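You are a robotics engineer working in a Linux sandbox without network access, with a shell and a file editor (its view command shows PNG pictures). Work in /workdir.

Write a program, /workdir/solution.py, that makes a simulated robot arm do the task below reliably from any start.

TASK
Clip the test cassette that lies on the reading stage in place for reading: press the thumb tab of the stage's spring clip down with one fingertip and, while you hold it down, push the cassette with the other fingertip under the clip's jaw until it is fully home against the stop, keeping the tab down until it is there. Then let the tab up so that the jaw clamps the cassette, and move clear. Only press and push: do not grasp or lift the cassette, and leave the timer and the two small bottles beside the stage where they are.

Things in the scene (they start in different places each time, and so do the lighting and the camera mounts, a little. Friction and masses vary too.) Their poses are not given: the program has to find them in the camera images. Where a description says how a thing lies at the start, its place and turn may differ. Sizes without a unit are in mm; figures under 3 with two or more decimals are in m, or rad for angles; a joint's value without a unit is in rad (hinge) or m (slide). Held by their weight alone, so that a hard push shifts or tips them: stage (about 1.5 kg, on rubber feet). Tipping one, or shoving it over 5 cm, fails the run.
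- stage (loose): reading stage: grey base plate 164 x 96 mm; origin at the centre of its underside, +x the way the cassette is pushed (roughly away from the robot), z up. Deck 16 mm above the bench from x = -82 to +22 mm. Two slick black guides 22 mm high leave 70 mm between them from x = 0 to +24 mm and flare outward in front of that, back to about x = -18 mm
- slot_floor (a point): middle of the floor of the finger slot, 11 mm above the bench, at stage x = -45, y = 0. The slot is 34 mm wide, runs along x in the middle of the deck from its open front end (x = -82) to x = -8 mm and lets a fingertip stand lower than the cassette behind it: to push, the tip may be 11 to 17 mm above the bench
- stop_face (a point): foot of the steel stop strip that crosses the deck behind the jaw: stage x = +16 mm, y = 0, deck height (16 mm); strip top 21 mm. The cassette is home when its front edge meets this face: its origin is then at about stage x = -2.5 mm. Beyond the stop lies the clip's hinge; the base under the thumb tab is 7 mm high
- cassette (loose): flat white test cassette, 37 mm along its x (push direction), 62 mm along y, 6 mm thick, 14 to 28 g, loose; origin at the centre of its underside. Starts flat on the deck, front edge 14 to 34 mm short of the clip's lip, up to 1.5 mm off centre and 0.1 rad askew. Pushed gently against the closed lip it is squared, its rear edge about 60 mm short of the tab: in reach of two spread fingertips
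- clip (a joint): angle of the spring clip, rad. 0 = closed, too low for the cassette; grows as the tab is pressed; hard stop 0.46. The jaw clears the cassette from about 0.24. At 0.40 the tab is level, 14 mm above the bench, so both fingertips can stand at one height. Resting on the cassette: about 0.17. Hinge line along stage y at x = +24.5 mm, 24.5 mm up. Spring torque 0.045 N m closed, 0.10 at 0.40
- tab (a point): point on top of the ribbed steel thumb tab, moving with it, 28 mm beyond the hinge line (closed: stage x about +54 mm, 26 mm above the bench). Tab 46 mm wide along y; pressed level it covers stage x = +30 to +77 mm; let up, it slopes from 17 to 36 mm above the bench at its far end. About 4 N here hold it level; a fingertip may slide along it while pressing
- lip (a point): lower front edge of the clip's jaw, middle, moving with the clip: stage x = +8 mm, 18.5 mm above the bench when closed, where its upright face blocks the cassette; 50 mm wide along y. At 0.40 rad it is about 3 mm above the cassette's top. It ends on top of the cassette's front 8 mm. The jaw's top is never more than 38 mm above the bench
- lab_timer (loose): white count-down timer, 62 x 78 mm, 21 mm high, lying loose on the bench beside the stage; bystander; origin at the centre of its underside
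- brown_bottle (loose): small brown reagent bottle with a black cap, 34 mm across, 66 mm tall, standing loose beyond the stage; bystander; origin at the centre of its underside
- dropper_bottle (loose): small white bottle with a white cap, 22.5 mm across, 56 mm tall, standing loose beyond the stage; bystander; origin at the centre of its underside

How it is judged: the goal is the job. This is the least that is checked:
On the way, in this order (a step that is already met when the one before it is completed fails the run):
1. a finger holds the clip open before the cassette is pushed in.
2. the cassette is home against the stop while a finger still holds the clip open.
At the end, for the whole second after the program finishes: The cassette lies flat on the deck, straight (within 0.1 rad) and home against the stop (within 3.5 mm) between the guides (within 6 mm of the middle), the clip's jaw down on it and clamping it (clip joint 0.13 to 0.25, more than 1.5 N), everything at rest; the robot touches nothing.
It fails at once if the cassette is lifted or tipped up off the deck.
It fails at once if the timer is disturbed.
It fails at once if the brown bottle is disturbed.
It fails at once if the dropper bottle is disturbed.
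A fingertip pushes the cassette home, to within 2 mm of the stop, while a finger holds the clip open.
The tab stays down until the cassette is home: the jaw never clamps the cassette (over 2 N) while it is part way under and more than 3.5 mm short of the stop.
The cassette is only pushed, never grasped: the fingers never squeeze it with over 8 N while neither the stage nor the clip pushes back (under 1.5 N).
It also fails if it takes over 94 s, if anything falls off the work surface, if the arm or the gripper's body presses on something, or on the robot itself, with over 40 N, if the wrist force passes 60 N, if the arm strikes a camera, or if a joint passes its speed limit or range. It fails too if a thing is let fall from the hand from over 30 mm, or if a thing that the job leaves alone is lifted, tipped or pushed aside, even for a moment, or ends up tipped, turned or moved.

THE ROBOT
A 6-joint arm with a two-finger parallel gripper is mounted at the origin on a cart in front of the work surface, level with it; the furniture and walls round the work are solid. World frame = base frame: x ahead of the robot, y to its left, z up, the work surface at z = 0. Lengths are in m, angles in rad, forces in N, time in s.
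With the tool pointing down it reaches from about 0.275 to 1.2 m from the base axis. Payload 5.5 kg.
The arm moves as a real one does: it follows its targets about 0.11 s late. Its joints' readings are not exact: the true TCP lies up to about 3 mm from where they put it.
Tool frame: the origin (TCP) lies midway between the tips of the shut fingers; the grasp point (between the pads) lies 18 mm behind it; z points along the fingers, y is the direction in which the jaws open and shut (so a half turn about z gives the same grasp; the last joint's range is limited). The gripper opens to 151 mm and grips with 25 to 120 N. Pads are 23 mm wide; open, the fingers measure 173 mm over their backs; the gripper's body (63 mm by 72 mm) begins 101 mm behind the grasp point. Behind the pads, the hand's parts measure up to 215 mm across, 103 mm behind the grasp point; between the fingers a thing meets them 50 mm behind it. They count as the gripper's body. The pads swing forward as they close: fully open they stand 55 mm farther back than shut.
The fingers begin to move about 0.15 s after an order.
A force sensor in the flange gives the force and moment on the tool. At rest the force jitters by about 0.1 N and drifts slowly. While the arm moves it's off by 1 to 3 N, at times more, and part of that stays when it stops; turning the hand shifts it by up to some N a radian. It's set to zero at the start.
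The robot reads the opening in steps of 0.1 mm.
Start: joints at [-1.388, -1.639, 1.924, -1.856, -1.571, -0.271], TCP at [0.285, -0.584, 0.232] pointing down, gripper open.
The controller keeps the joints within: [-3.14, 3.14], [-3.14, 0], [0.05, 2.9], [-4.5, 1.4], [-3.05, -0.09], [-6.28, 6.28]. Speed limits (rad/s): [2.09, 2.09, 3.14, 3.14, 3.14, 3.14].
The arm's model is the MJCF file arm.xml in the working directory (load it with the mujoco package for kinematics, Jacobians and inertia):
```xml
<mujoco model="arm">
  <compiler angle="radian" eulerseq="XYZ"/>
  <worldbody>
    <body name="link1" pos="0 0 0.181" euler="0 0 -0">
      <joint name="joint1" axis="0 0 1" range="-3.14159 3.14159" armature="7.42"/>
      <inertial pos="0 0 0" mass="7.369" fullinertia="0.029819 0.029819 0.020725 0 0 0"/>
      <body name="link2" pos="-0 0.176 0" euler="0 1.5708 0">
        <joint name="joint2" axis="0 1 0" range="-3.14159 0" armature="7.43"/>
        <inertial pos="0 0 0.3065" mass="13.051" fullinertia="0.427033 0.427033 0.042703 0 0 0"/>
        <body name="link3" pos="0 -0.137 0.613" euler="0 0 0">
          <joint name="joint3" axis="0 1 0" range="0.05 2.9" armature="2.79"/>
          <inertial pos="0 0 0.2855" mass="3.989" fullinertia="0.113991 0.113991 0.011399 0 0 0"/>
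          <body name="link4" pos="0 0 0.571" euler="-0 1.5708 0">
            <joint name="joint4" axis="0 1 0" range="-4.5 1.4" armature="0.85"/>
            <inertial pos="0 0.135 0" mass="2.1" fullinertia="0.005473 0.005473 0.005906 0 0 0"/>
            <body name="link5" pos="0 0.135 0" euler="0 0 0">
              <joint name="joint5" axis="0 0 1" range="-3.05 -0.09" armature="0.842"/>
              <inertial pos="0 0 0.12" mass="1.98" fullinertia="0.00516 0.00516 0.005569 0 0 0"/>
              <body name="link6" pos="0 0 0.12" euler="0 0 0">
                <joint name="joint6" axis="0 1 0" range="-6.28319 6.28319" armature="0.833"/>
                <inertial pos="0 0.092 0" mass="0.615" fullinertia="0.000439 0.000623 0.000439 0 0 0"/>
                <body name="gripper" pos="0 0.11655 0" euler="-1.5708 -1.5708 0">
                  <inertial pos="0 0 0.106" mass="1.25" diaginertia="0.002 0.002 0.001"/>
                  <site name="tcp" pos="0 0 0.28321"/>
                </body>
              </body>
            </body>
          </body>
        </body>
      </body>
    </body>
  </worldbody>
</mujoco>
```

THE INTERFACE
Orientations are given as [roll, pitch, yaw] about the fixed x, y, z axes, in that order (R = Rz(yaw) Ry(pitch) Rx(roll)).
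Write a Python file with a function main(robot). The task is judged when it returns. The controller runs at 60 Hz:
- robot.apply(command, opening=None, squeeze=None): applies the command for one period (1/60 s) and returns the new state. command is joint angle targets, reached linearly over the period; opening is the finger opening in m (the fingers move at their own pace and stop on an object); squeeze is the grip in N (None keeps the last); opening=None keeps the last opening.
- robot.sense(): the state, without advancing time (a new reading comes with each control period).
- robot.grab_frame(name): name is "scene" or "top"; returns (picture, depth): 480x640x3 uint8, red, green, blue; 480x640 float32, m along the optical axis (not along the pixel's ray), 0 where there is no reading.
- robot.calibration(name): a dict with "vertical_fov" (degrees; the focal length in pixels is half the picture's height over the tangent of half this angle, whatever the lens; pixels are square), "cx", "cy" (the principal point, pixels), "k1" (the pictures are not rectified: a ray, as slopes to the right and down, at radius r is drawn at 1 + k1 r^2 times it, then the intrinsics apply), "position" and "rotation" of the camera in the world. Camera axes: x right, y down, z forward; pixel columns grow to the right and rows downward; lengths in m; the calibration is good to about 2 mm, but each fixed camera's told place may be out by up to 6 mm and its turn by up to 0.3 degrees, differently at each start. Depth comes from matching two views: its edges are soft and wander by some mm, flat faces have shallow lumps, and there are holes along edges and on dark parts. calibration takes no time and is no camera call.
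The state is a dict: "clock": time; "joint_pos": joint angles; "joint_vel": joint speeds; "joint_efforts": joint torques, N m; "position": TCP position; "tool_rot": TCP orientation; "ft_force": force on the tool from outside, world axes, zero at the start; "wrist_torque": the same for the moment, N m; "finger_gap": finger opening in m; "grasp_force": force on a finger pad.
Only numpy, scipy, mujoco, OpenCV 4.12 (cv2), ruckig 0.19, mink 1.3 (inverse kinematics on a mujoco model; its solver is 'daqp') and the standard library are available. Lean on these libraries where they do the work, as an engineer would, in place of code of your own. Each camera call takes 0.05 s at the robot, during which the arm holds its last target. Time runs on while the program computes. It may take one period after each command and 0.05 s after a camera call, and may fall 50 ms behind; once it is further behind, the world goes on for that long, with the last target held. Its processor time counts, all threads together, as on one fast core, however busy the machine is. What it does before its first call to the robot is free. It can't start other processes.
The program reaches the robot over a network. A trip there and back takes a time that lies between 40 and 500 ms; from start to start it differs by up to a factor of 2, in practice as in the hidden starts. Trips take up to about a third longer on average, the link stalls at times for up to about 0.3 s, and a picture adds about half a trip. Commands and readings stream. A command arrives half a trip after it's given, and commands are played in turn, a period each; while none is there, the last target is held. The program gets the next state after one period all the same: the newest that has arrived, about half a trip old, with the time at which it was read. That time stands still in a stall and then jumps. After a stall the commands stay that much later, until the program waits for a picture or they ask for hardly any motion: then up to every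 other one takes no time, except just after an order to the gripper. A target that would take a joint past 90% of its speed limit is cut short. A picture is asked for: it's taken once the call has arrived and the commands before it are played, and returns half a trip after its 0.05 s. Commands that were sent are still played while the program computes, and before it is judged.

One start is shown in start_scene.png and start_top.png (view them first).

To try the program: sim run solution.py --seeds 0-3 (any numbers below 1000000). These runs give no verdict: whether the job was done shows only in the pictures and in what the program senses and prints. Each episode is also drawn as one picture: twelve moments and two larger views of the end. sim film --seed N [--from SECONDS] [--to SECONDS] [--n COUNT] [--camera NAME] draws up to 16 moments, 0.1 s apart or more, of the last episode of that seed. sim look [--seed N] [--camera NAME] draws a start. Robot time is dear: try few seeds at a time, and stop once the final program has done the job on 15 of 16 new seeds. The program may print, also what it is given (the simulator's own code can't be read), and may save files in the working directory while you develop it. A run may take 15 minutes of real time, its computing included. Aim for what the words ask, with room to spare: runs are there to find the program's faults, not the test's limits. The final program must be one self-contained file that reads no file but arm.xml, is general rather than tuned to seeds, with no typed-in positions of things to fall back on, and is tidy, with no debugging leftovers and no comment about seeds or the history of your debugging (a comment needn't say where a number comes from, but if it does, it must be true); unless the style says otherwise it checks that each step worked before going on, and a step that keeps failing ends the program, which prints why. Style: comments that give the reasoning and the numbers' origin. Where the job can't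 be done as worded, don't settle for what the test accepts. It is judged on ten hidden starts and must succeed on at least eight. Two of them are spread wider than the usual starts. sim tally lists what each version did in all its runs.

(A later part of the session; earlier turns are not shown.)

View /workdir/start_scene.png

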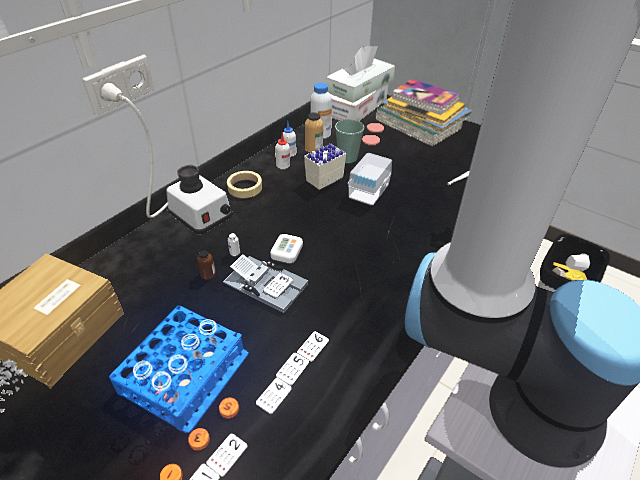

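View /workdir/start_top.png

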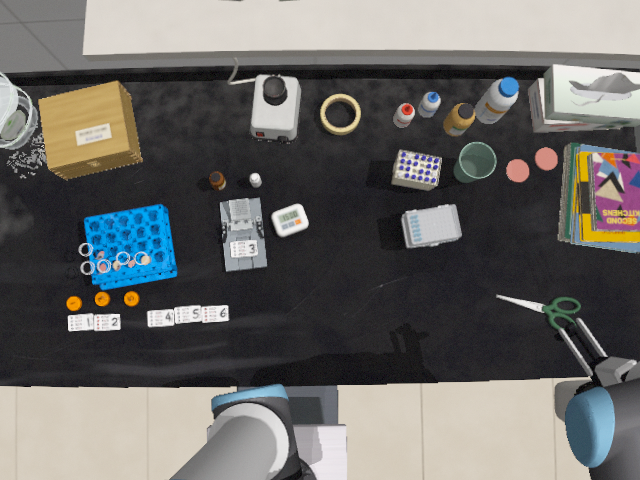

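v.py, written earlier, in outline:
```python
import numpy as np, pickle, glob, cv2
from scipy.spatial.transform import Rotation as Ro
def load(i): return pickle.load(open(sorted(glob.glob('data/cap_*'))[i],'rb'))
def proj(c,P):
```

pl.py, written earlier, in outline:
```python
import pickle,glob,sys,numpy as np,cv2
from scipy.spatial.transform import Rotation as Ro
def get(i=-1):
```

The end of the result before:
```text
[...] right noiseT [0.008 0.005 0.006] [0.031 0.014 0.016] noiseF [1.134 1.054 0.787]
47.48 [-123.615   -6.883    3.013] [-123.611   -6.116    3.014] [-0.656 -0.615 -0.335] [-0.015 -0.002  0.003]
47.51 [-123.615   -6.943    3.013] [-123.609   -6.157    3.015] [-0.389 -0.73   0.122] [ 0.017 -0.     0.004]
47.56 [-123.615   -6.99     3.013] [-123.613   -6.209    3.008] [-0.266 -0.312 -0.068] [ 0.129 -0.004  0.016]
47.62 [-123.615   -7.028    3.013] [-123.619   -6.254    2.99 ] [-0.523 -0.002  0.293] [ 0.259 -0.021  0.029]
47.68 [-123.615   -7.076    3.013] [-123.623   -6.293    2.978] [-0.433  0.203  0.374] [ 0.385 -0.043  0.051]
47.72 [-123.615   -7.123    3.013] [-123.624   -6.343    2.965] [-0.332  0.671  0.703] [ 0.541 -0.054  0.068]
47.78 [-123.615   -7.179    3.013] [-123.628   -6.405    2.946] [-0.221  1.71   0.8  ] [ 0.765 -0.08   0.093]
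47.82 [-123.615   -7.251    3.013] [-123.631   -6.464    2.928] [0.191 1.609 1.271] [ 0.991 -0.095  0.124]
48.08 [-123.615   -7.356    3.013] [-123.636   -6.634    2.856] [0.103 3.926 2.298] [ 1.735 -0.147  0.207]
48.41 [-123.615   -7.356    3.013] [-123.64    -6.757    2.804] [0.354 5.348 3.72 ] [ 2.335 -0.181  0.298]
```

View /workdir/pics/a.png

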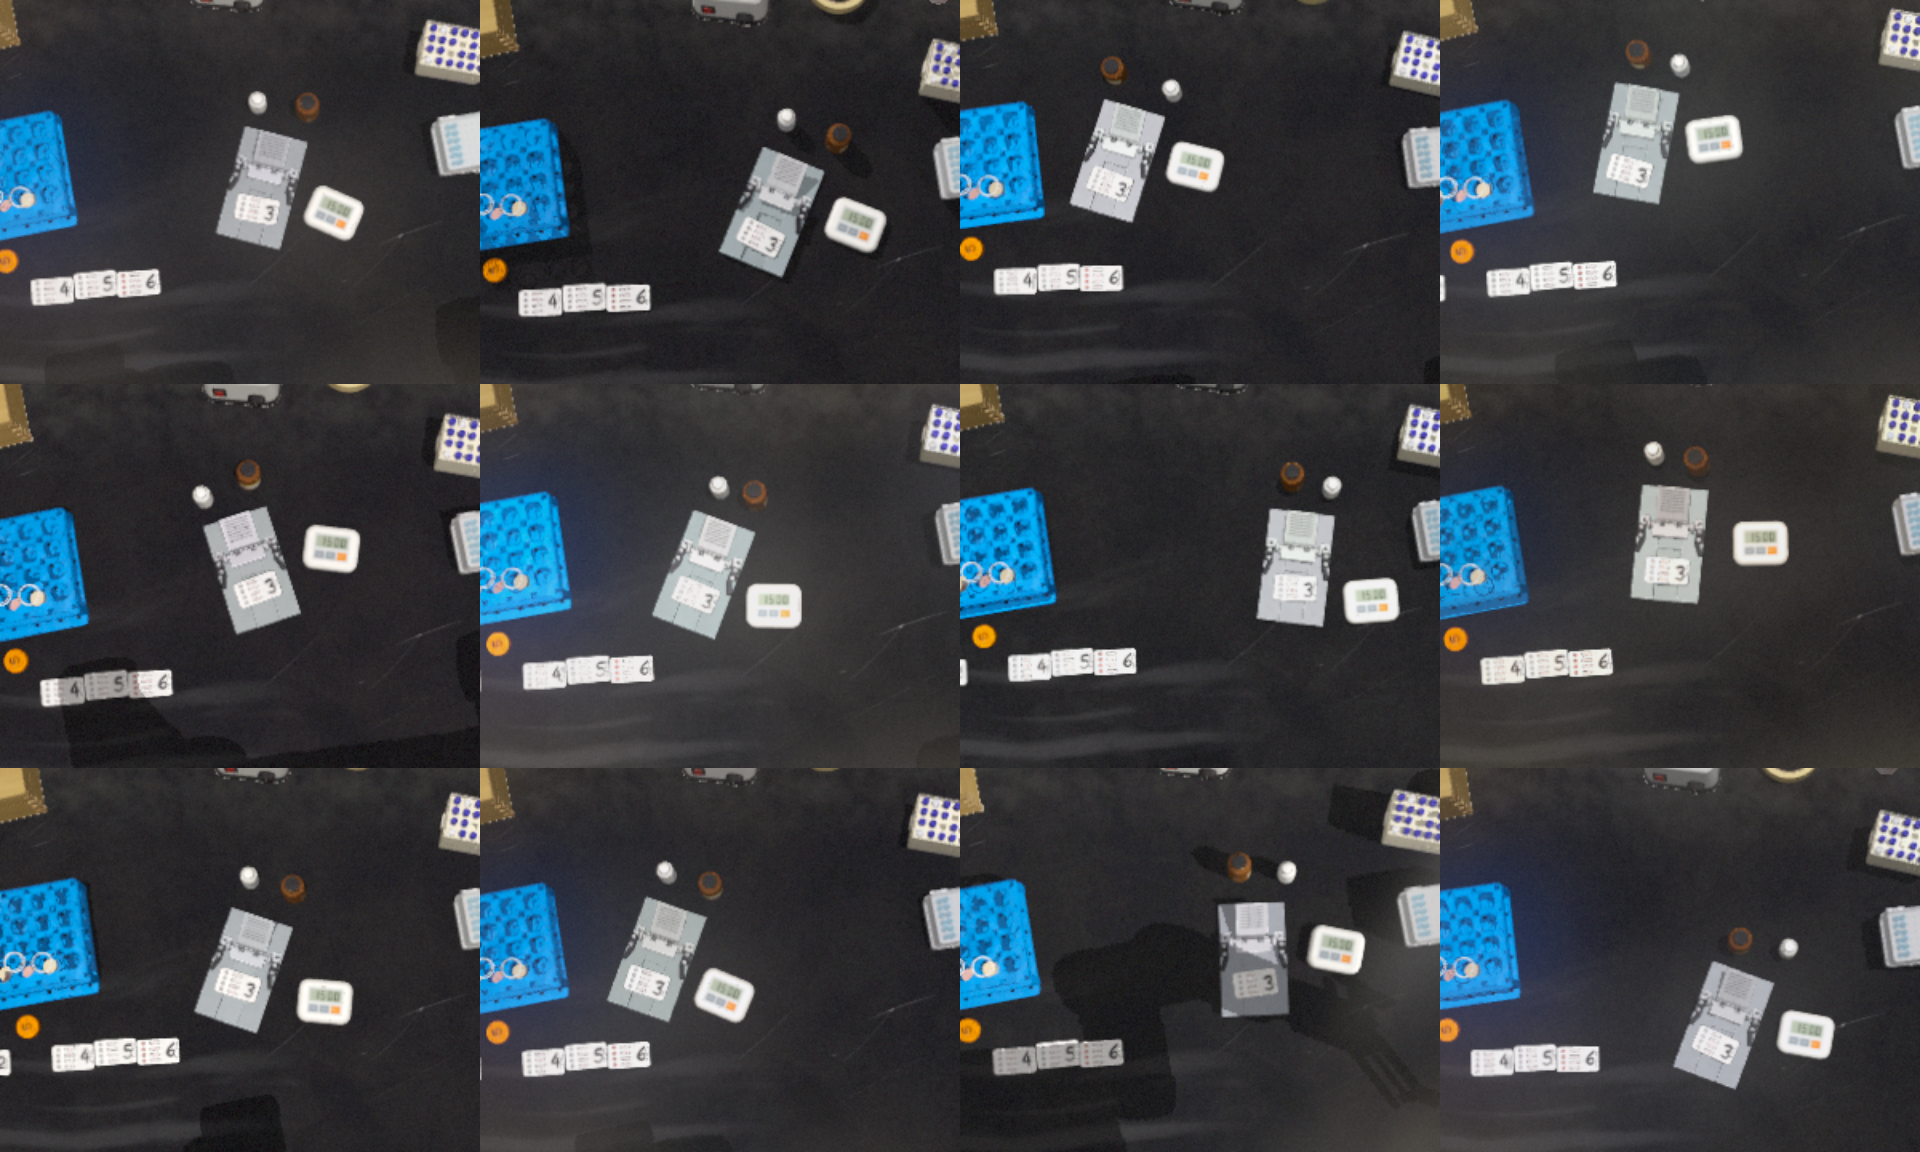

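```bash
cd /workdir; cat > solution.py <<'E'
"""Clip the test cassette into the reading stage by pressing and pushing.

The hand points down throughout, with a fixed opening along the stage's x axis,
so that it has a front finger (nearer the clip) and a rear finger.

1. Find the stage and the cassette in the pictures.
2. The cameras may be out by a centimetre and the arm by 3 mm, more than the
   finger slot allows, so feel the stage's front face, deck and slot wall.
3. The cassette starts too far from the tab for one opening to serve: nudge it
   with the back of the front finger until it is just short of the closed lip.
4. Lower the hand. The front finger presses the tab and the rear finger comes
   down in the slot, behind the cassette.
5. Slide the hand forward until the stop is felt; the front finger stays on the tab.
6. Let the tab up, move clear and check the result in a picture.

Lengths are in m. Sizes of things come from the task's description unless a
comment says otherwise. x, y and heights are in the stage's frame.
"""
import cv2
import mink
import mujoco
import numpy as np
from ruckig import InputParameter, Ruckig, Trajectory
from scipy.ndimage import map_coordinates
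from scipy.optimize import least_squares
from scipy.spatial.transform import Rotation

MM = 1e-3
PERIOD = 1 / 60
X, Y, Z = np.eye(3)
TRIES = 3

# The stage and the cassette.
HALF_LENGTH, HALF_WIDTH = 82 * MM, 48 * MM
DECK_Z, BASE_Z = 16 * MM, 7 * MM
SLOT_HALF_WIDTH = 17 * MM
LIP_X, STOP_X = 8 * MM, 16 * MM
CASSETTE_LENGTH, CASSETTE_HALF_WIDTH, CASSETTE_TOP = 37 * MM, 31 * MM, 22 * MM
# The cassette is located by the edge that is pushed, its rear edge.
HOME_X = STOP_X - CASSETTE_LENGTH
# The lip swings 1 mm towards the cassette as it rises round its hinge. Stopping
# 3 mm short keeps it from catching the cassette's edge and lifting it.
READY_X = LIP_X - CASSETTE_LENGTH - 3 * MM

# The hand. With this opening the front finger's outer edge travels from x = 57
# to 72 mm during the push: on the tab (30 to 77 mm) and far enough from the
# hinge to keep the pressing force, and so the drag on the stage, low.
OPENING = 82 * MM
FINGER_THICKNESS = 11 * MM  # (173 mm over the backs - 151 mm opening) / 2
FRONT_BACK = OPENING / 2 + FINGER_THICKNESS  # TCP to the front finger's outer face
REAR_PAD = -OPENING / 2  # TCP to the rear finger's pad
TIP_SETBACK = 11 * MM  # tips above the TCP at this opening, measured by touching the deck
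FINGER_HALF_WIDTH = 12.5 * MM  # measured by touching both walls of the slot

# Heights of the fingertips. At 14.5 mm the clip is at about 0.39 rad, with 2 mm
# to spare both to its hard stop and to the highest allowed pushing height.
PUSH_Z = 14.5 * MM
HOVER_Z = 45 * MM  # over the jaw (38 mm) and the raised tab (36 mm)
TRAVEL_Z = 160 * MM  # well over the bottles (66 mm)

# Touch is sensed by the wrist moment. The tips are 0.39 m from the sensor's
# origin and in slow moves the moment stays within 0.03 N m (both measured), so
# it shows 0.1 N at the tips, where the force reading wanders by over 1 N.
LEVER = 0.39
TOUCH = 0.4 * LEVER  # 0.4 N
STOP_TOUCH = 1.5 * LEVER  # on top of the drag of the finger on the tab
CRASH_FORCE = 12.0  # N: three times what holds the tab down


class Failure(Exception):
    """A step failed and the job can't go on."""


def to_world(pose, points):
    """Points of a frame that lies at pose = (x, y, yaw), in the parent frame."""
    turn = Rotation.from_euler("z", pose[2]).as_matrix()
    return np.asarray(points) @ turn.T + [pose[0], pose[1], 0]


def compose(pose, change):
    """The pose that lies at change = (x, y, yaw) in the frame of pose."""
    return np.array([*to_world(pose, [change[0], change[1], 0])[:2], pose[2] + change[2]])


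# ---------------------------------------------------------------- seeing

# The height map covers the bench in front of the robot. Its cells are wider than
# the top camera's pixels (2.3 mm on the bench), so that each gets a reading.
CELL = 4 * MM
MAP_CORNER = np.array([0.28, -0.6])
MAP_SHAPE = (170, 300)


class Camera:
    """A fixed camera and the last frame it took."""

    def __init__(self, robot, name):
        self.robot, self.name = robot, name
        told = robot.calibration(name)
        self.origin = np.array(told["position"])
        self.axes = Rotation.from_euler("xyz", told["rotation"]).as_matrix()
        self.focal = 240 / np.tan(np.radians(told["vertical_fov"]) / 2)  # 480 rows
        self.centre = np.array([told["cx"], told["cy"]])
        self.k1 = told["k1"]
        self.grey = self.depth = None

    def grab(self):
        picture, self.depth = self.robot.grab_frame(self.name)
        self.grey = picture.mean(axis=2)

    def brightness(self, points):
        """Grey level of the picture where these world points are drawn."""
        local = (points - self.origin) @ self.axes
        slope = local[..., :2] / local[..., 2:]
        pixel = self.centre + self.focal * slope * (1 + self.k1 * (slope**2).sum(-1, keepdims=True))
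        return map_coordinates(self.grey, [pixel[..., 1], pixel[..., 0]], order=1, mode="nearest")

    def cloud(self):
        """The depth readings within the map, as world points and their map cells."""
        rows, cols = np.nonzero(self.depth)
        slope = drawn = (np.column_stack([cols, rows]) - self.centre) / self.focal
        for _ in range(5):  # undo the lens distortion by fixed-point iteration
            slope = drawn / (1 + self.k1 * (slope**2).sum(-1, keepdims=True))
        local = np.column_stack([slope, np.ones(len(slope))]) * self.depth[rows, cols, None]
        points = local @ self.axes.T + self.origin
        cells = np.round((points[:, :2] - MAP_CORNER) / CELL).astype(int)
        inside = ((cells >= 0) & (cells < MAP_SHAPE)).all(axis=1)
        return points[inside], cells[inside]

    def level(self):
        """Correct the told tilt and height, so that the bench comes out at z = 0."""
        points = self.cloud()[0]
        points = points[np.abs(points[:, 2]) < 30 * MM][::5]
        if len(points) < 1000:
            raise Failure(f"the {self.name} camera does not see the bench")
        design = np.column_stack([points[:, :2] - self.origin[:2], np.ones(len(points))])
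        plane = np.array([0, 0, np.median(points[:, 2])])
        for band in (10 * MM, 6 * MM, 4 * MM):  # narrowing bands shed what lies on the bench
            bench = np.abs(points[:, 2] - design @ plane) < band
            plane = np.linalg.lstsq(design[bench], points[bench, 2], rcond=None)[0]
        self.axes = Rotation.from_rotvec([-plane[1], plane[0], 0]).as_matrix() @ self.axes
        self.origin[2] -= plane[2]

    def height_map(self):
        points, cells = self.cloud()
        index, size = np.ravel_multi_index(cells.T, MAP_SHAPE), np.prod(MAP_SHAPE)
        mean = np.bincount(index, points[:, 2], size) / np.maximum(np.bincount(index, None, size), 1)
        return mean.reshape(MAP_SHAPE).astype(np.float32)


def stage_relief(x, y):
    """Height of the stage, with the cassette at a middling start, over (x, y)."""
    x, y = x / MM, np.abs(y) / MM
    z = np.where(x < 22, 16.0, 7.0)  # deck, base
    z = np.where((x < -8) & (y < 17), 11, z)  # slot
    z = np.where((x > -53) & (x < -16) & (y < 31), 22, z)  # cassette
    z = np.where((x > 8) & (x < 30) & (y < 25), 28, z)  # jaw, as seen in the depth pictures
    z = np.where((x >= 30) & (x < 77) & (y < 23), np.interp(x, [30, 77], [17, 36]), z)  # tab
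    return np.where((np.abs(x) < 82) & (y < 48), z, 0) * MM


def search_stage(heights):
    """Rough pose of the stage: where its relief and a rim of bare bench fit best."""
    rim = 12 * MM
    reach = int(np.hypot(HALF_LENGTH + rim, HALF_WIDTH + rim) / CELL)
    u, v = np.mgrid[-reach:reach + 1, -reach:reach + 1] * CELL
    best_error, best_pose = np.inf, None
    for yaw in np.arange(-np.pi / 2, np.pi / 2, 0.06):  # +x points away from the robot
        x, y = np.cos(yaw) * u + np.sin(yaw) * v, np.cos(yaw) * v - np.sin(yaw) * u
        # Blurred, as the depth's edges are soft.
        relief = cv2.GaussianBlur(stage_relief(x, y).astype(np.float32), (0, 0), 1)
        mask = ((np.abs(x) < HALF_LENGTH + rim) & (np.abs(y) < HALF_WIDTH + rim)).astype(np.float32)
        error = cv2.matchTemplate(heights, relief, cv2.TM_SQDIFF, mask=mask) / mask.sum()
        cell = np.unravel_index(error.argmin(), error.shape)
        if error[cell] < best_error:
            best_error = error[cell]
            best_pose = np.array([*(MAP_CORNER + (np.array(cell) + reach) * CELL), yaw])
    return best_pose


def outline(*edges):
    """Points every 3 mm, with outward normals, on edges (from, to, normal) and their mirror images in y."""
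    points, normals = [], []
    for start, end, normal in edges:
        count = int(np.linalg.norm(np.subtract(end, start)) / (3 * MM)) + 1
        for mirror in ([1, 1, 1], [1, -1, 1]):
            points.extend(np.linspace(start, end, count) * mirror)
            normals.extend([normal * mirror] * count)
    return np.array(points), np.array(normals)


# The stretches of the plate's rim that the guides, the slot and the tab leave plain.
STAGE_OUTLINE = outline(
    ((-78 * MM, HALF_WIDTH, DECK_Z), (-28 * MM, HALF_WIDTH, DECK_Z), Y),
    ((42 * MM, HALF_WIDTH, BASE_Z), (78 * MM, HALF_WIDTH, BASE_Z), Y),
    ((-HALF_LENGTH, 21 * MM, DECK_Z), (-HALF_LENGTH, 45 * MM, DECK_Z), -X),
    ((HALF_LENGTH, 30 * MM, BASE_Z), (HALF_LENGTH, 45 * MM, BASE_Z), X))
# From the middle of the cassette's rear edge: what the jaw never covers, less the round corners.
CASSETTE_OUTLINE = outline(
    ((0, 1.5 * MM, CASSETTE_TOP), (0, 26 * MM, CASSETTE_TOP), -X),
    ((5 * MM, CASSETTE_HALF_WIDTH, CASSETTE_TOP), (24 * MM, CASSETTE_HALF_WIDTH, CASSETTE_TOP), Y))


def fit_outline(camera, pose, shape, spans):
    """Move pose until the outline lies on bright-to-dark edges, searched within each span in turn.

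    Returns the pose and the share of the outline's points that then have an edge within 1.5 mm.
    """
    points, normals = shape
    # How far each point moves along its normal with the pose's x, y and yaw.
    design = np.column_stack([normals[:, :2], np.cross(points, normals)[:, 2]])
    for span in spans:
        steps = np.arange(-span, span + 0.1 * MM, 0.25 * MM)
        profile = camera.brightness(to_world(pose, points[:, None] + steps[:, None] * normals[:, None]))
        drop = profile[:, :-8] - profile[:, 8:]  # over 2 mm, about a pixel
        peak = drop.max(axis=1, keepdims=True)
        seen = peak[:, 0] > 5  # grey levels; less is noise
        if seen.sum() < len(points) / 3:
            return pose, 0.0
        weight = np.maximum(drop - peak / 2, 0)[seen]
        offset = weight @ steps[4:-4] / weight.sum(axis=1)
        # The robust loss ignores points that caught a shadow's edge or the print.
        fit = least_squares(lambda change: (design[seen] @ change - offset) / MM, np.zeros(3),
                            loss="cauchy", x_scale=[MM, MM, 0.01])
        pose = compose(pose, fit.x)
    return pose, np.sum(np.abs(fit.fun) < 1.5) / len(points)


def find_cassette(camera, stage):
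    """Pose of the cassette's rear edge in the stage's frame, and the share of its outline seen."""
    points, normals = CASSETTE_OUTLINE
    guesses = np.array([(x, y, yaw) for x in np.arange(-76, -15) * MM
                        for y in (-3 * MM, 0, 3 * MM) for yaw in (-0.1, 0, 0.1)])
    pairs = np.array([points + 2 * MM * normals, points - 2 * MM * normals])
    grey = camera.brightness(to_world(stage, np.array([to_world(guess, pairs) for guess in guesses])))
    # White on grey is a ratio of about 1.3 in light or shade (seen in the pictures).
    # Capping it keeps one strong shadow edge from outvoting the whole outline.
    ratio = np.clip((grey[:, 1] + 1) / (grey[:, 0] + 1), 1, 1.2)
    guess = guesses[ratio.sum(axis=1).argmax()]
    pose, share = fit_outline(camera, compose(stage, guess), CASSETTE_OUTLINE, (4 * MM, 3 * MM))
    return compose((0, 0, -stage[2]), pose - [stage[0], stage[1], 0]), share


def survey(top, stage=None):
    """The stage's pose in the top camera (refined from stage, if given) and the cassette's on it."""
    for _ in range(TRIES):
        top.grab()
        if stage is None:
            top.level()
        guess = search_stage(top.height_map()) if stage is None else stage
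        pose, stage_share = fit_outline(top, guess, STAGE_OUTLINE, (12 * MM, 6 * MM, 5 * MM))
        cassette, cassette_share = find_cassette(top, pose)
        if stage_share > 0.6 and cassette_share > 0.5:
            print(f"cassette's rear edge seen at x {cassette[0] / MM:.1f} mm, "
                  f"y {cassette[1] / MM:.1f} mm, turned {cassette[2]:.3f} rad")
            return pose, cassette
    raise Failure(f"only {stage_share:.0%} of the stage's outline and "
                  f"{cassette_share:.0%} of the cassette's were seen")


# ---------------------------------------------------------------- moving

class Arm:
    """Straight-line moves of the TCP, pointing down, in world coordinates."""

    def __init__(self, robot):
        self.robot = robot
        self.config = mink.Configuration(mujoco.MjModel.from_xml_path("arm.xml"))
        self.task = mink.FrameTask("tcp", "site", position_cost=1.0, orientation_cost=0.3)
        self.limits = [mink.ConfigurationLimit(self.config.model)]
        self.state = robot.sense()
        self.config.update(self.state["joint_pos"])
        self.target = np.array(self.state["position"])
        self.yaw = self.state["tool_rot"][2]
        self.force = self.moment = np.zeros(3)  # readings when the arm last came to rest

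    def step(self):
        """Command the target for one period."""
        turn = mink.SO3.from_rpy_radians(np.pi, 0, self.yaw)
        self.task.set_target(mink.SE3.from_rotation_and_translation(turn, self.target))
        for _ in range(2):  # the target moves little in a period, so two Newton steps do
            speed = mink.solve_ik(self.config, [self.task], PERIOD, "daqp", damping=1e-9, limits=self.limits)
            self.config.integrate_inplace(speed, PERIOD)
        self.state = self.robot.apply(self.config.q, opening=OPENING)

    def settle(self):
        """Wait until the late readings show the arm at rest at its target; note the load there."""
        fresh = []
        for _ in range(round(4 / PERIOD)):  # several trips and a stall
            clock = self.state["clock"]
            self.step()
            if self.state["clock"] > clock:  # in a stall the same reading repeats
                fresh = fresh[-7:] + [self.state]
            if len(fresh) == 8:
                places = np.array([state["position"] for state in fresh])
                # The tab's drag holds the arm some tenths of a mm off its target.
                if np.ptp(places, axis=0).max() < 0.05 * MM and np.linalg.norm(places[-1] - self.target) < MM:
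                    self.force = np.mean([state["ft_force"] for state in fresh], axis=0)
                    self.moment = np.mean([state["wrist_torque"] for state in fresh], axis=0)
                    return
        raise Failure("the arm did not come to rest at its target")

    def move(self, goal, speed, yaw=None):
        """Command a smooth move; the arm arrives later. A hard knock ends the job."""
        start = np.append(self.target, self.yaw)
        change = np.append(goal, self.yaw if yaw is None else yaw) - start
        length = max(np.linalg.norm(change[:3]), 0.3 * abs(change[3]), 1e-6)  # 1 rad counts as 0.3 m
        request, profile = InputParameter(1), Trajectory(1)
        request.target_position = [length]
        # Full speed is reached in about half a second, gently enough not to shake the hand.
        request.max_velocity, request.max_acceleration, request.max_jerk = [speed], [3 * speed], [15 * speed]
        Ruckig(1).calculate(request, profile)
        # Only slow moves come near things; in fast ones the hand's inertia swamps the sensor.
        guarded = speed <= 0.02
        for time in np.arange(PERIOD, profile.duration + PERIOD, PERIOD):
            pose = start + change * profile.at_time(min(time, profile.duration))[0][0] / length
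            self.target, self.yaw = pose[:3], pose[3]
            self.step()
            if guarded and np.linalg.norm(self.state["ft_force"] - self.force) > CRASH_FORCE:
                raise Failure("the hand ran into something")

    def probe(self, direction, distance, lead, threshold=TOUCH):
        """Creep until something is touched; return the TCP's place there, or None.

        A touch is learnt of up to a second late, and the arm is stiff (measured: 40 N/mm
        downward, 12 N/mm sideways). So the target never runs more than lead ahead of the
        last reading, which bounds the force however slow the link is and through its stalls.
        """
        self.settle()
        start, sent = self.target, 0.0
        for _ in range(round(25 / PERIOD)):
            place = self.state["position"]
            if np.linalg.norm(self.state["wrist_torque"] - self.moment) > threshold:
                return np.array(place)
            done = (place - start) @ direction
            if done > distance:
                return None
            sent = max(sent, min(sent + 4 * MM * PERIOD, done + lead))
            self.target = start + sent * direction
            self.step()
        raise Failure("the hand made no headway while feeling its way")


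# ---------------------------------------------------------------- the job

class Job:
    def __init__(self, robot):
        self.arm = Arm(robot)
        self.start = self.arm.target.copy()
        self.top, self.side = Camera(robot, "top"), Camera(robot, "scene")
        self.seen = None  # the stage's pose according to the top camera
        self.stage = None  # the stage's pose according to the arm
        self.tip_offset = TIP_SETBACK  # true height of the tips, less the TCP's reading
        self.cassette = None

    def axis(self, direction):
        return to_world((0, 0, self.stage[2]), direction)

    def local(self, place):
        """A TCP position as the stage x and y of the hand's middle and the height of its tips."""
        offset = place - [self.stage[0], self.stage[1], -self.tip_offset]
        return to_world((0, 0, -self.stage[2]), offset)

    def go(self, speed, x=None, y=None, z=None):
        """Move in the coordinates of local(), keeping those not given."""
        goal = [now if new is None else new for now, new in zip(self.local(self.arm.target), (x, y, z))]
        # The jaws open along the tool's y, which this yaw lays along the stage's x.
        self.arm.move(to_world(self.stage, goal) - self.tip_offset * Z, speed, self.stage[2] - np.pi / 2)

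    def touch(self, direction, distance, lead, threshold=TOUCH):
        """Probe along a stage axis; return where the touch was, as local() gives it, or None."""
        place = self.arm.probe(self.axis(direction), distance, lead, threshold)
        if place is None:
            return None
        return self.local(place)

    def locate(self):
        self.seen, self.cassette = survey(self.top)
        self.stage = self.seen.copy()
        # The two cameras' errors are independent, so their mean is the better position.
        # The top camera sees the plate's rim without its side faces and gives the yaw.
        self.side.grab()
        self.side.level()
        pose, share = fit_outline(self.side, self.seen, STAGE_OUTLINE, (16 * MM, 8 * MM, 5 * MM))
        if share > 0.5:
            self.stage[:2] = (self.seen[:2] + pose[:2]) / 2
        print(f"stage seen at {self.stage[0]:.4f}, {self.stage[1]:.4f}, turned {self.stage[2]:.3f} rad")

    def inspect(self):
        """Move clear, out of the top camera's view, and see where the stage and the cassette are."""
        self.go(0.25, z=TRAVEL_Z)
        # The way back towards the start leads away from the camera's line of sight.
        aside = self.stage[:2] + 0.45 * (self.start[:2] - self.stage[:2])
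        self.arm.move([*aside, self.arm.target[2]], 0.4)
        self.arm.settle()
        seen, self.cassette = survey(self.top, self.seen)
        # The camera's error is the same in both pictures, so a change is a shift of the stage.
        self.stage += seen - self.seen
        self.seen = seen

    def feel_front(self):
        """Fix x on the deck's front face, beside the slot."""
        for margin in (9 * MM, 16 * MM):  # for the cameras' and the arm's errors; wider if that fails
            self.go(0.4, x=-HALF_LENGTH - margin - FRONT_BACK, y=20 * MM, z=TRAVEL_Z)
            self.go(0.25, z=24 * MM)
            self.arm.settle()
            # Coming down past the deck's height shows whether the margin was enough.
            # The tips end 5 mm under the deck's top, more than the arm's 3 mm error.
            self.go(0.02, z=DECK_Z - 5 * MM)
            hit = self.touch(X, 2 * margin + 2 * MM, lead=1.0 * MM)
            if hit is not None:
                error = hit[0] + FRONT_BACK + HALF_LENGTH
                self.stage = compose(self.stage, (error, 0, 0))
                print(f"front face felt {error / MM:+.1f} mm from where it was seen")
                self.go(0.03, x=-HALF_LENGTH - 2 * MM - FRONT_BACK)
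                return
        raise Failure("the stage's front face was not felt")

    def feel_deck(self):
        """Fix the height on the strip of deck behind the cassette, beside the slot."""
        # 7 mm of the 11 mm fingertip lie over the deck; the cassette starts beyond x = -67 mm.
        self.go(0.06, z=DECK_Z + 8 * MM)
        self.go(0.06, x=-HALF_LENGTH + 7 * MM - FRONT_BACK)
        self.go(0.03, z=DECK_Z + 3.5 * MM)
        hit = self.touch(-Z, 8 * MM, lead=0.5 * MM)
        if hit is None:
            raise Failure("the deck was not felt")
        self.tip_offset += DECK_Z - hit[2]
        print(f"deck felt {(hit[2] - DECK_Z) / MM:+.1f} mm from its nominal height")
        self.go(0.03, z=DECK_Z + 1.5 * MM)

    def feel_slot(self):
        """Lower the front finger into the slot and fix y on its wall."""
        play = SLOT_HALF_WIDTH - FINGER_HALF_WIDTH
        for y in np.array([0, 1, -1, 2, -2]) * 1.4 * play:  # spaced so that no gap is left between tries
            self.go(0.06, y=y)
            if self.touch(-Z, 2.2 * MM, lead=0.6 * MM) is None:
                break
            self.go(0.03, z=DECK_Z + 1.5 * MM)
        else:
            raise Failure("the fingertip did not find the slot")
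        self.go(0.02, z=PUSH_Z - MM)
        hit = self.touch(Y, 2 * play + 2 * MM, lead=0.7 * MM)
        if hit is None:
            raise Failure("the slot's wall was not felt")
        self.stage = compose(self.stage, (0, hit[1] - play, 0))
        print(f"slot felt {(hit[1] - play) / MM:+.1f} mm from where it was seen")
        self.go(0.03, y=0)

    def nudge(self):
        """With the front finger in the slot, bring the cassette up to just short of the lip."""
        for _ in range(TRIES):
            self.go(0.015, x=READY_X - FRONT_BACK, z=PUSH_Z)
            self.go(0.02, x=READY_X - 3 * MM - FRONT_BACK)  # so that the rising pad can't lift it
            self.inspect()
            x, y, yaw = self.cassette
            # The guides leave 4 mm each side and their flare steers in a little more.
            if x > READY_X - 3 * MM and abs(y) < 5 * MM and abs(yaw) < 0.12:
                return
            self.lower(x - 7 * MM - FRONT_BACK)
        raise Failure("the cassette could not be brought up to the lip")

    def lower(self, x):
        """Come down on the stage's centre line to the pushing height; return the force gained."""
        self.go(0.4, x=x, y=0, z=TRAVEL_Z)
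        self.go(0.25, z=HOVER_Z)
        self.arm.settle()
        free = self.arm.force
        self.go(0.015, z=PUSH_Z)
        self.arm.settle()
        return self.arm.force - free

    def press_tab(self):
        """Press the tab with the front finger; the rear one lands 4 mm behind the cassette."""
        force = self.lower(self.cassette[0] - 4 * MM - REAR_PAD)[2]
        print(f"tab pressed with {force:.1f} N")

    def push_home(self):
        self.go(0.006, x=HOME_X - 2.5 * MM - REAR_PAD)
        hit = self.touch(X, 5 * MM, lead=0.9 * MM, threshold=STOP_TOUCH)
        if hit is None:
            raise Failure("the stop was not felt")
        print(f"stop felt {(hit[0] + REAR_PAD - HOME_X) / MM:+.1f} mm from where it was expected")

    def release(self):
        self.go(0.006, x=self.local(self.arm.target)[0] - 2.5 * MM)
        self.go(0.015, z=HOVER_Z)

    def run(self):
        self.locate()
        self.feel_front()
        self.feel_deck()
        self.feel_slot()
        self.nudge()
        self.press_tab()
        self.push_home()
        self.release()
        self.inspect()


def main(robot):
    job = Job(robot)
    try:
        job.run()
    except Failure as failure:
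        print(f"stopped: {failure}")
E
cat > wrap.py <<'E'

import pickle as _p, time as _t, sys as _s
_main=main
class _Px:
    def __init__(s,r): s.r=r; s.log=[]; s.pics=[]; s.job=None
    def __getattr__(s,n): return getattr(s.r,n)
    def grab_frame(s,n):
        f=s.r.grab_frame(n); s.pics.append((n,)+tuple(f)); return f
    def apply(s,q,**k):
        st=s.r.apply(q,**k)
        s.log.append((s.tag,np.r_[st['clock'],s.job.arm.target,st['position'],st['ft_force'],st['wrist_torque'],st['finger_gap'],st['grasp_force'],st['joint_pos']])); return st
def main(robot):
    px=_Px(robot); px.tag=''
    oi=Job.__init__
    def init(self,r): px.job=self; oi(self,r)
    Job.__init__=init
    def wrap(n):
        f=getattr(Job,n)
        def g(self,*a,**k):
            old=px.tag; px.tag=n
            try: return f(self,*a,**k)
            finally: px.tag=old
        setattr(Job,n,g)
    for n in('feel_front','feel_deck','feel_slot','nudge','press_tab','push_home','release','inspect'): wrap(n)
    try: _main(px)
    finally:
        name=f'data/log_{_t.time_ns()}.pkl'
        _p.dump(dict(log=px.log,pics=px.pics,pose=px.job.stage,tip=px.job.tip_offset,cal={n:robot.calibration(n) for n in('top','scene')}),open(name,'wb')); print(name)
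E
cat > t3.py <<'E'
from solution import *
import v,time,glob
class R:
    def __init__(s,D): s.D=D
    def calibration(s,n): return s.D['cal'][n]
    def grab_frame(s,n): return s.D[n][0]
for i in range(3):
    t=time.process_time(); c=Camera(R(v.load(i)),'top'); p,k=survey(c); print(p,k,find_cassette(c,p)[1],time.process_time()-t)
E
python3 t3.py && cat solution.py wrap.py > dev.py && sim run dev.py --seeds 0 && python3 pl.py
```

```text
cassette's rear edge seen at x -50.4 mm, y 2.1 mm, turned -0.080 rad
[ 0.61622808 -0.10365218 -0.32706098] [-0.0504104   0.00206987 -0.07995939] 1.0 0.8265038499999999
cassette's rear edge seen at x -56.2 mm, y -0.1 mm, turned -0.019 rad
[ 0.57257254 -0.01854305  0.35817832] [-0.05615825 -0.00014037 -0.01850511] 1.0 0.8106043899999997
cassette's rear edge seen at x -46.0 mm, y 0.2 mm, turned 0.048 rad
[ 0.61367546 -0.03451187 -0.39047578] [-0.04600798  0.00024559  0.04827408] 1.0 0.8084126600000001
seed 0: ran (64.42 s, 0.36 s of it while the program computed)
  peaks (forces smoothed over 0.04 s; joint_speed as a share of its limit): {'wrist_N': 13.3, 'joint_speed': 0.45}
  printed:
    cassette's rear edge seen at x -46.0 mm, y 0.2 mm, turned 0.048 rad
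    stage seen at 0.6097, -0.0362, turned -0.390 rad
    front face felt +1.1 mm from where it was seen
    deck felt +1.1 mm from its nominal height
    slot felt -0.1 mm from where it was seen
    cassette's rear edge seen at x -31.4 mm, y -0.2 mm, turned 0.024 rad
    tab pressed with 5.8 N
    stop felt +0.1 mm from where it was expected
    cassette's rear edge seen at x -20.4 mm, y 0.1 mm, turned 0.009 rad
    data/log_1799214121057802913.pkl
seed 0 drawn, picture: /workdir/pics/film_5_0.png
1 run
```

View /workdir/pics/film_5_0.png

```bash
cd /workdir; cat > pl2.py <<'E'
from pl import *
import v
idx=int(sys.argv[1]) if len(sys.argv)>1 else -1
D,tags,t,C,M,F,T,A=get(idx)
M[:,2]+=D['tip']*1e3
plot([('F',F,(-12,12)),('T/0.39',T/.39,(-12,12)),('z',M[:,2],(10,50))],t,'pics/p1.png',tags,H=220)
k=np.isin(tags,['press_tab','push_home','release'])&(M[:,2]<50)
plot([('F',F[k],(-12,12)),('T/.39',T[k]/.39,(-12,12)),('z',M[k,2],(10,42)),('rear pad x',M[k,0]-41,(-38,-18))],t[k],'pics/p2.png',tags[k],H=220)
cv2.imwrite('pics/p.png',np.vstack([cv2.imread('pics/p1.png'),cv2.imread('pics/p2.png')]))
E
python3 pl2.py
```

View /workdir/pics/p.png

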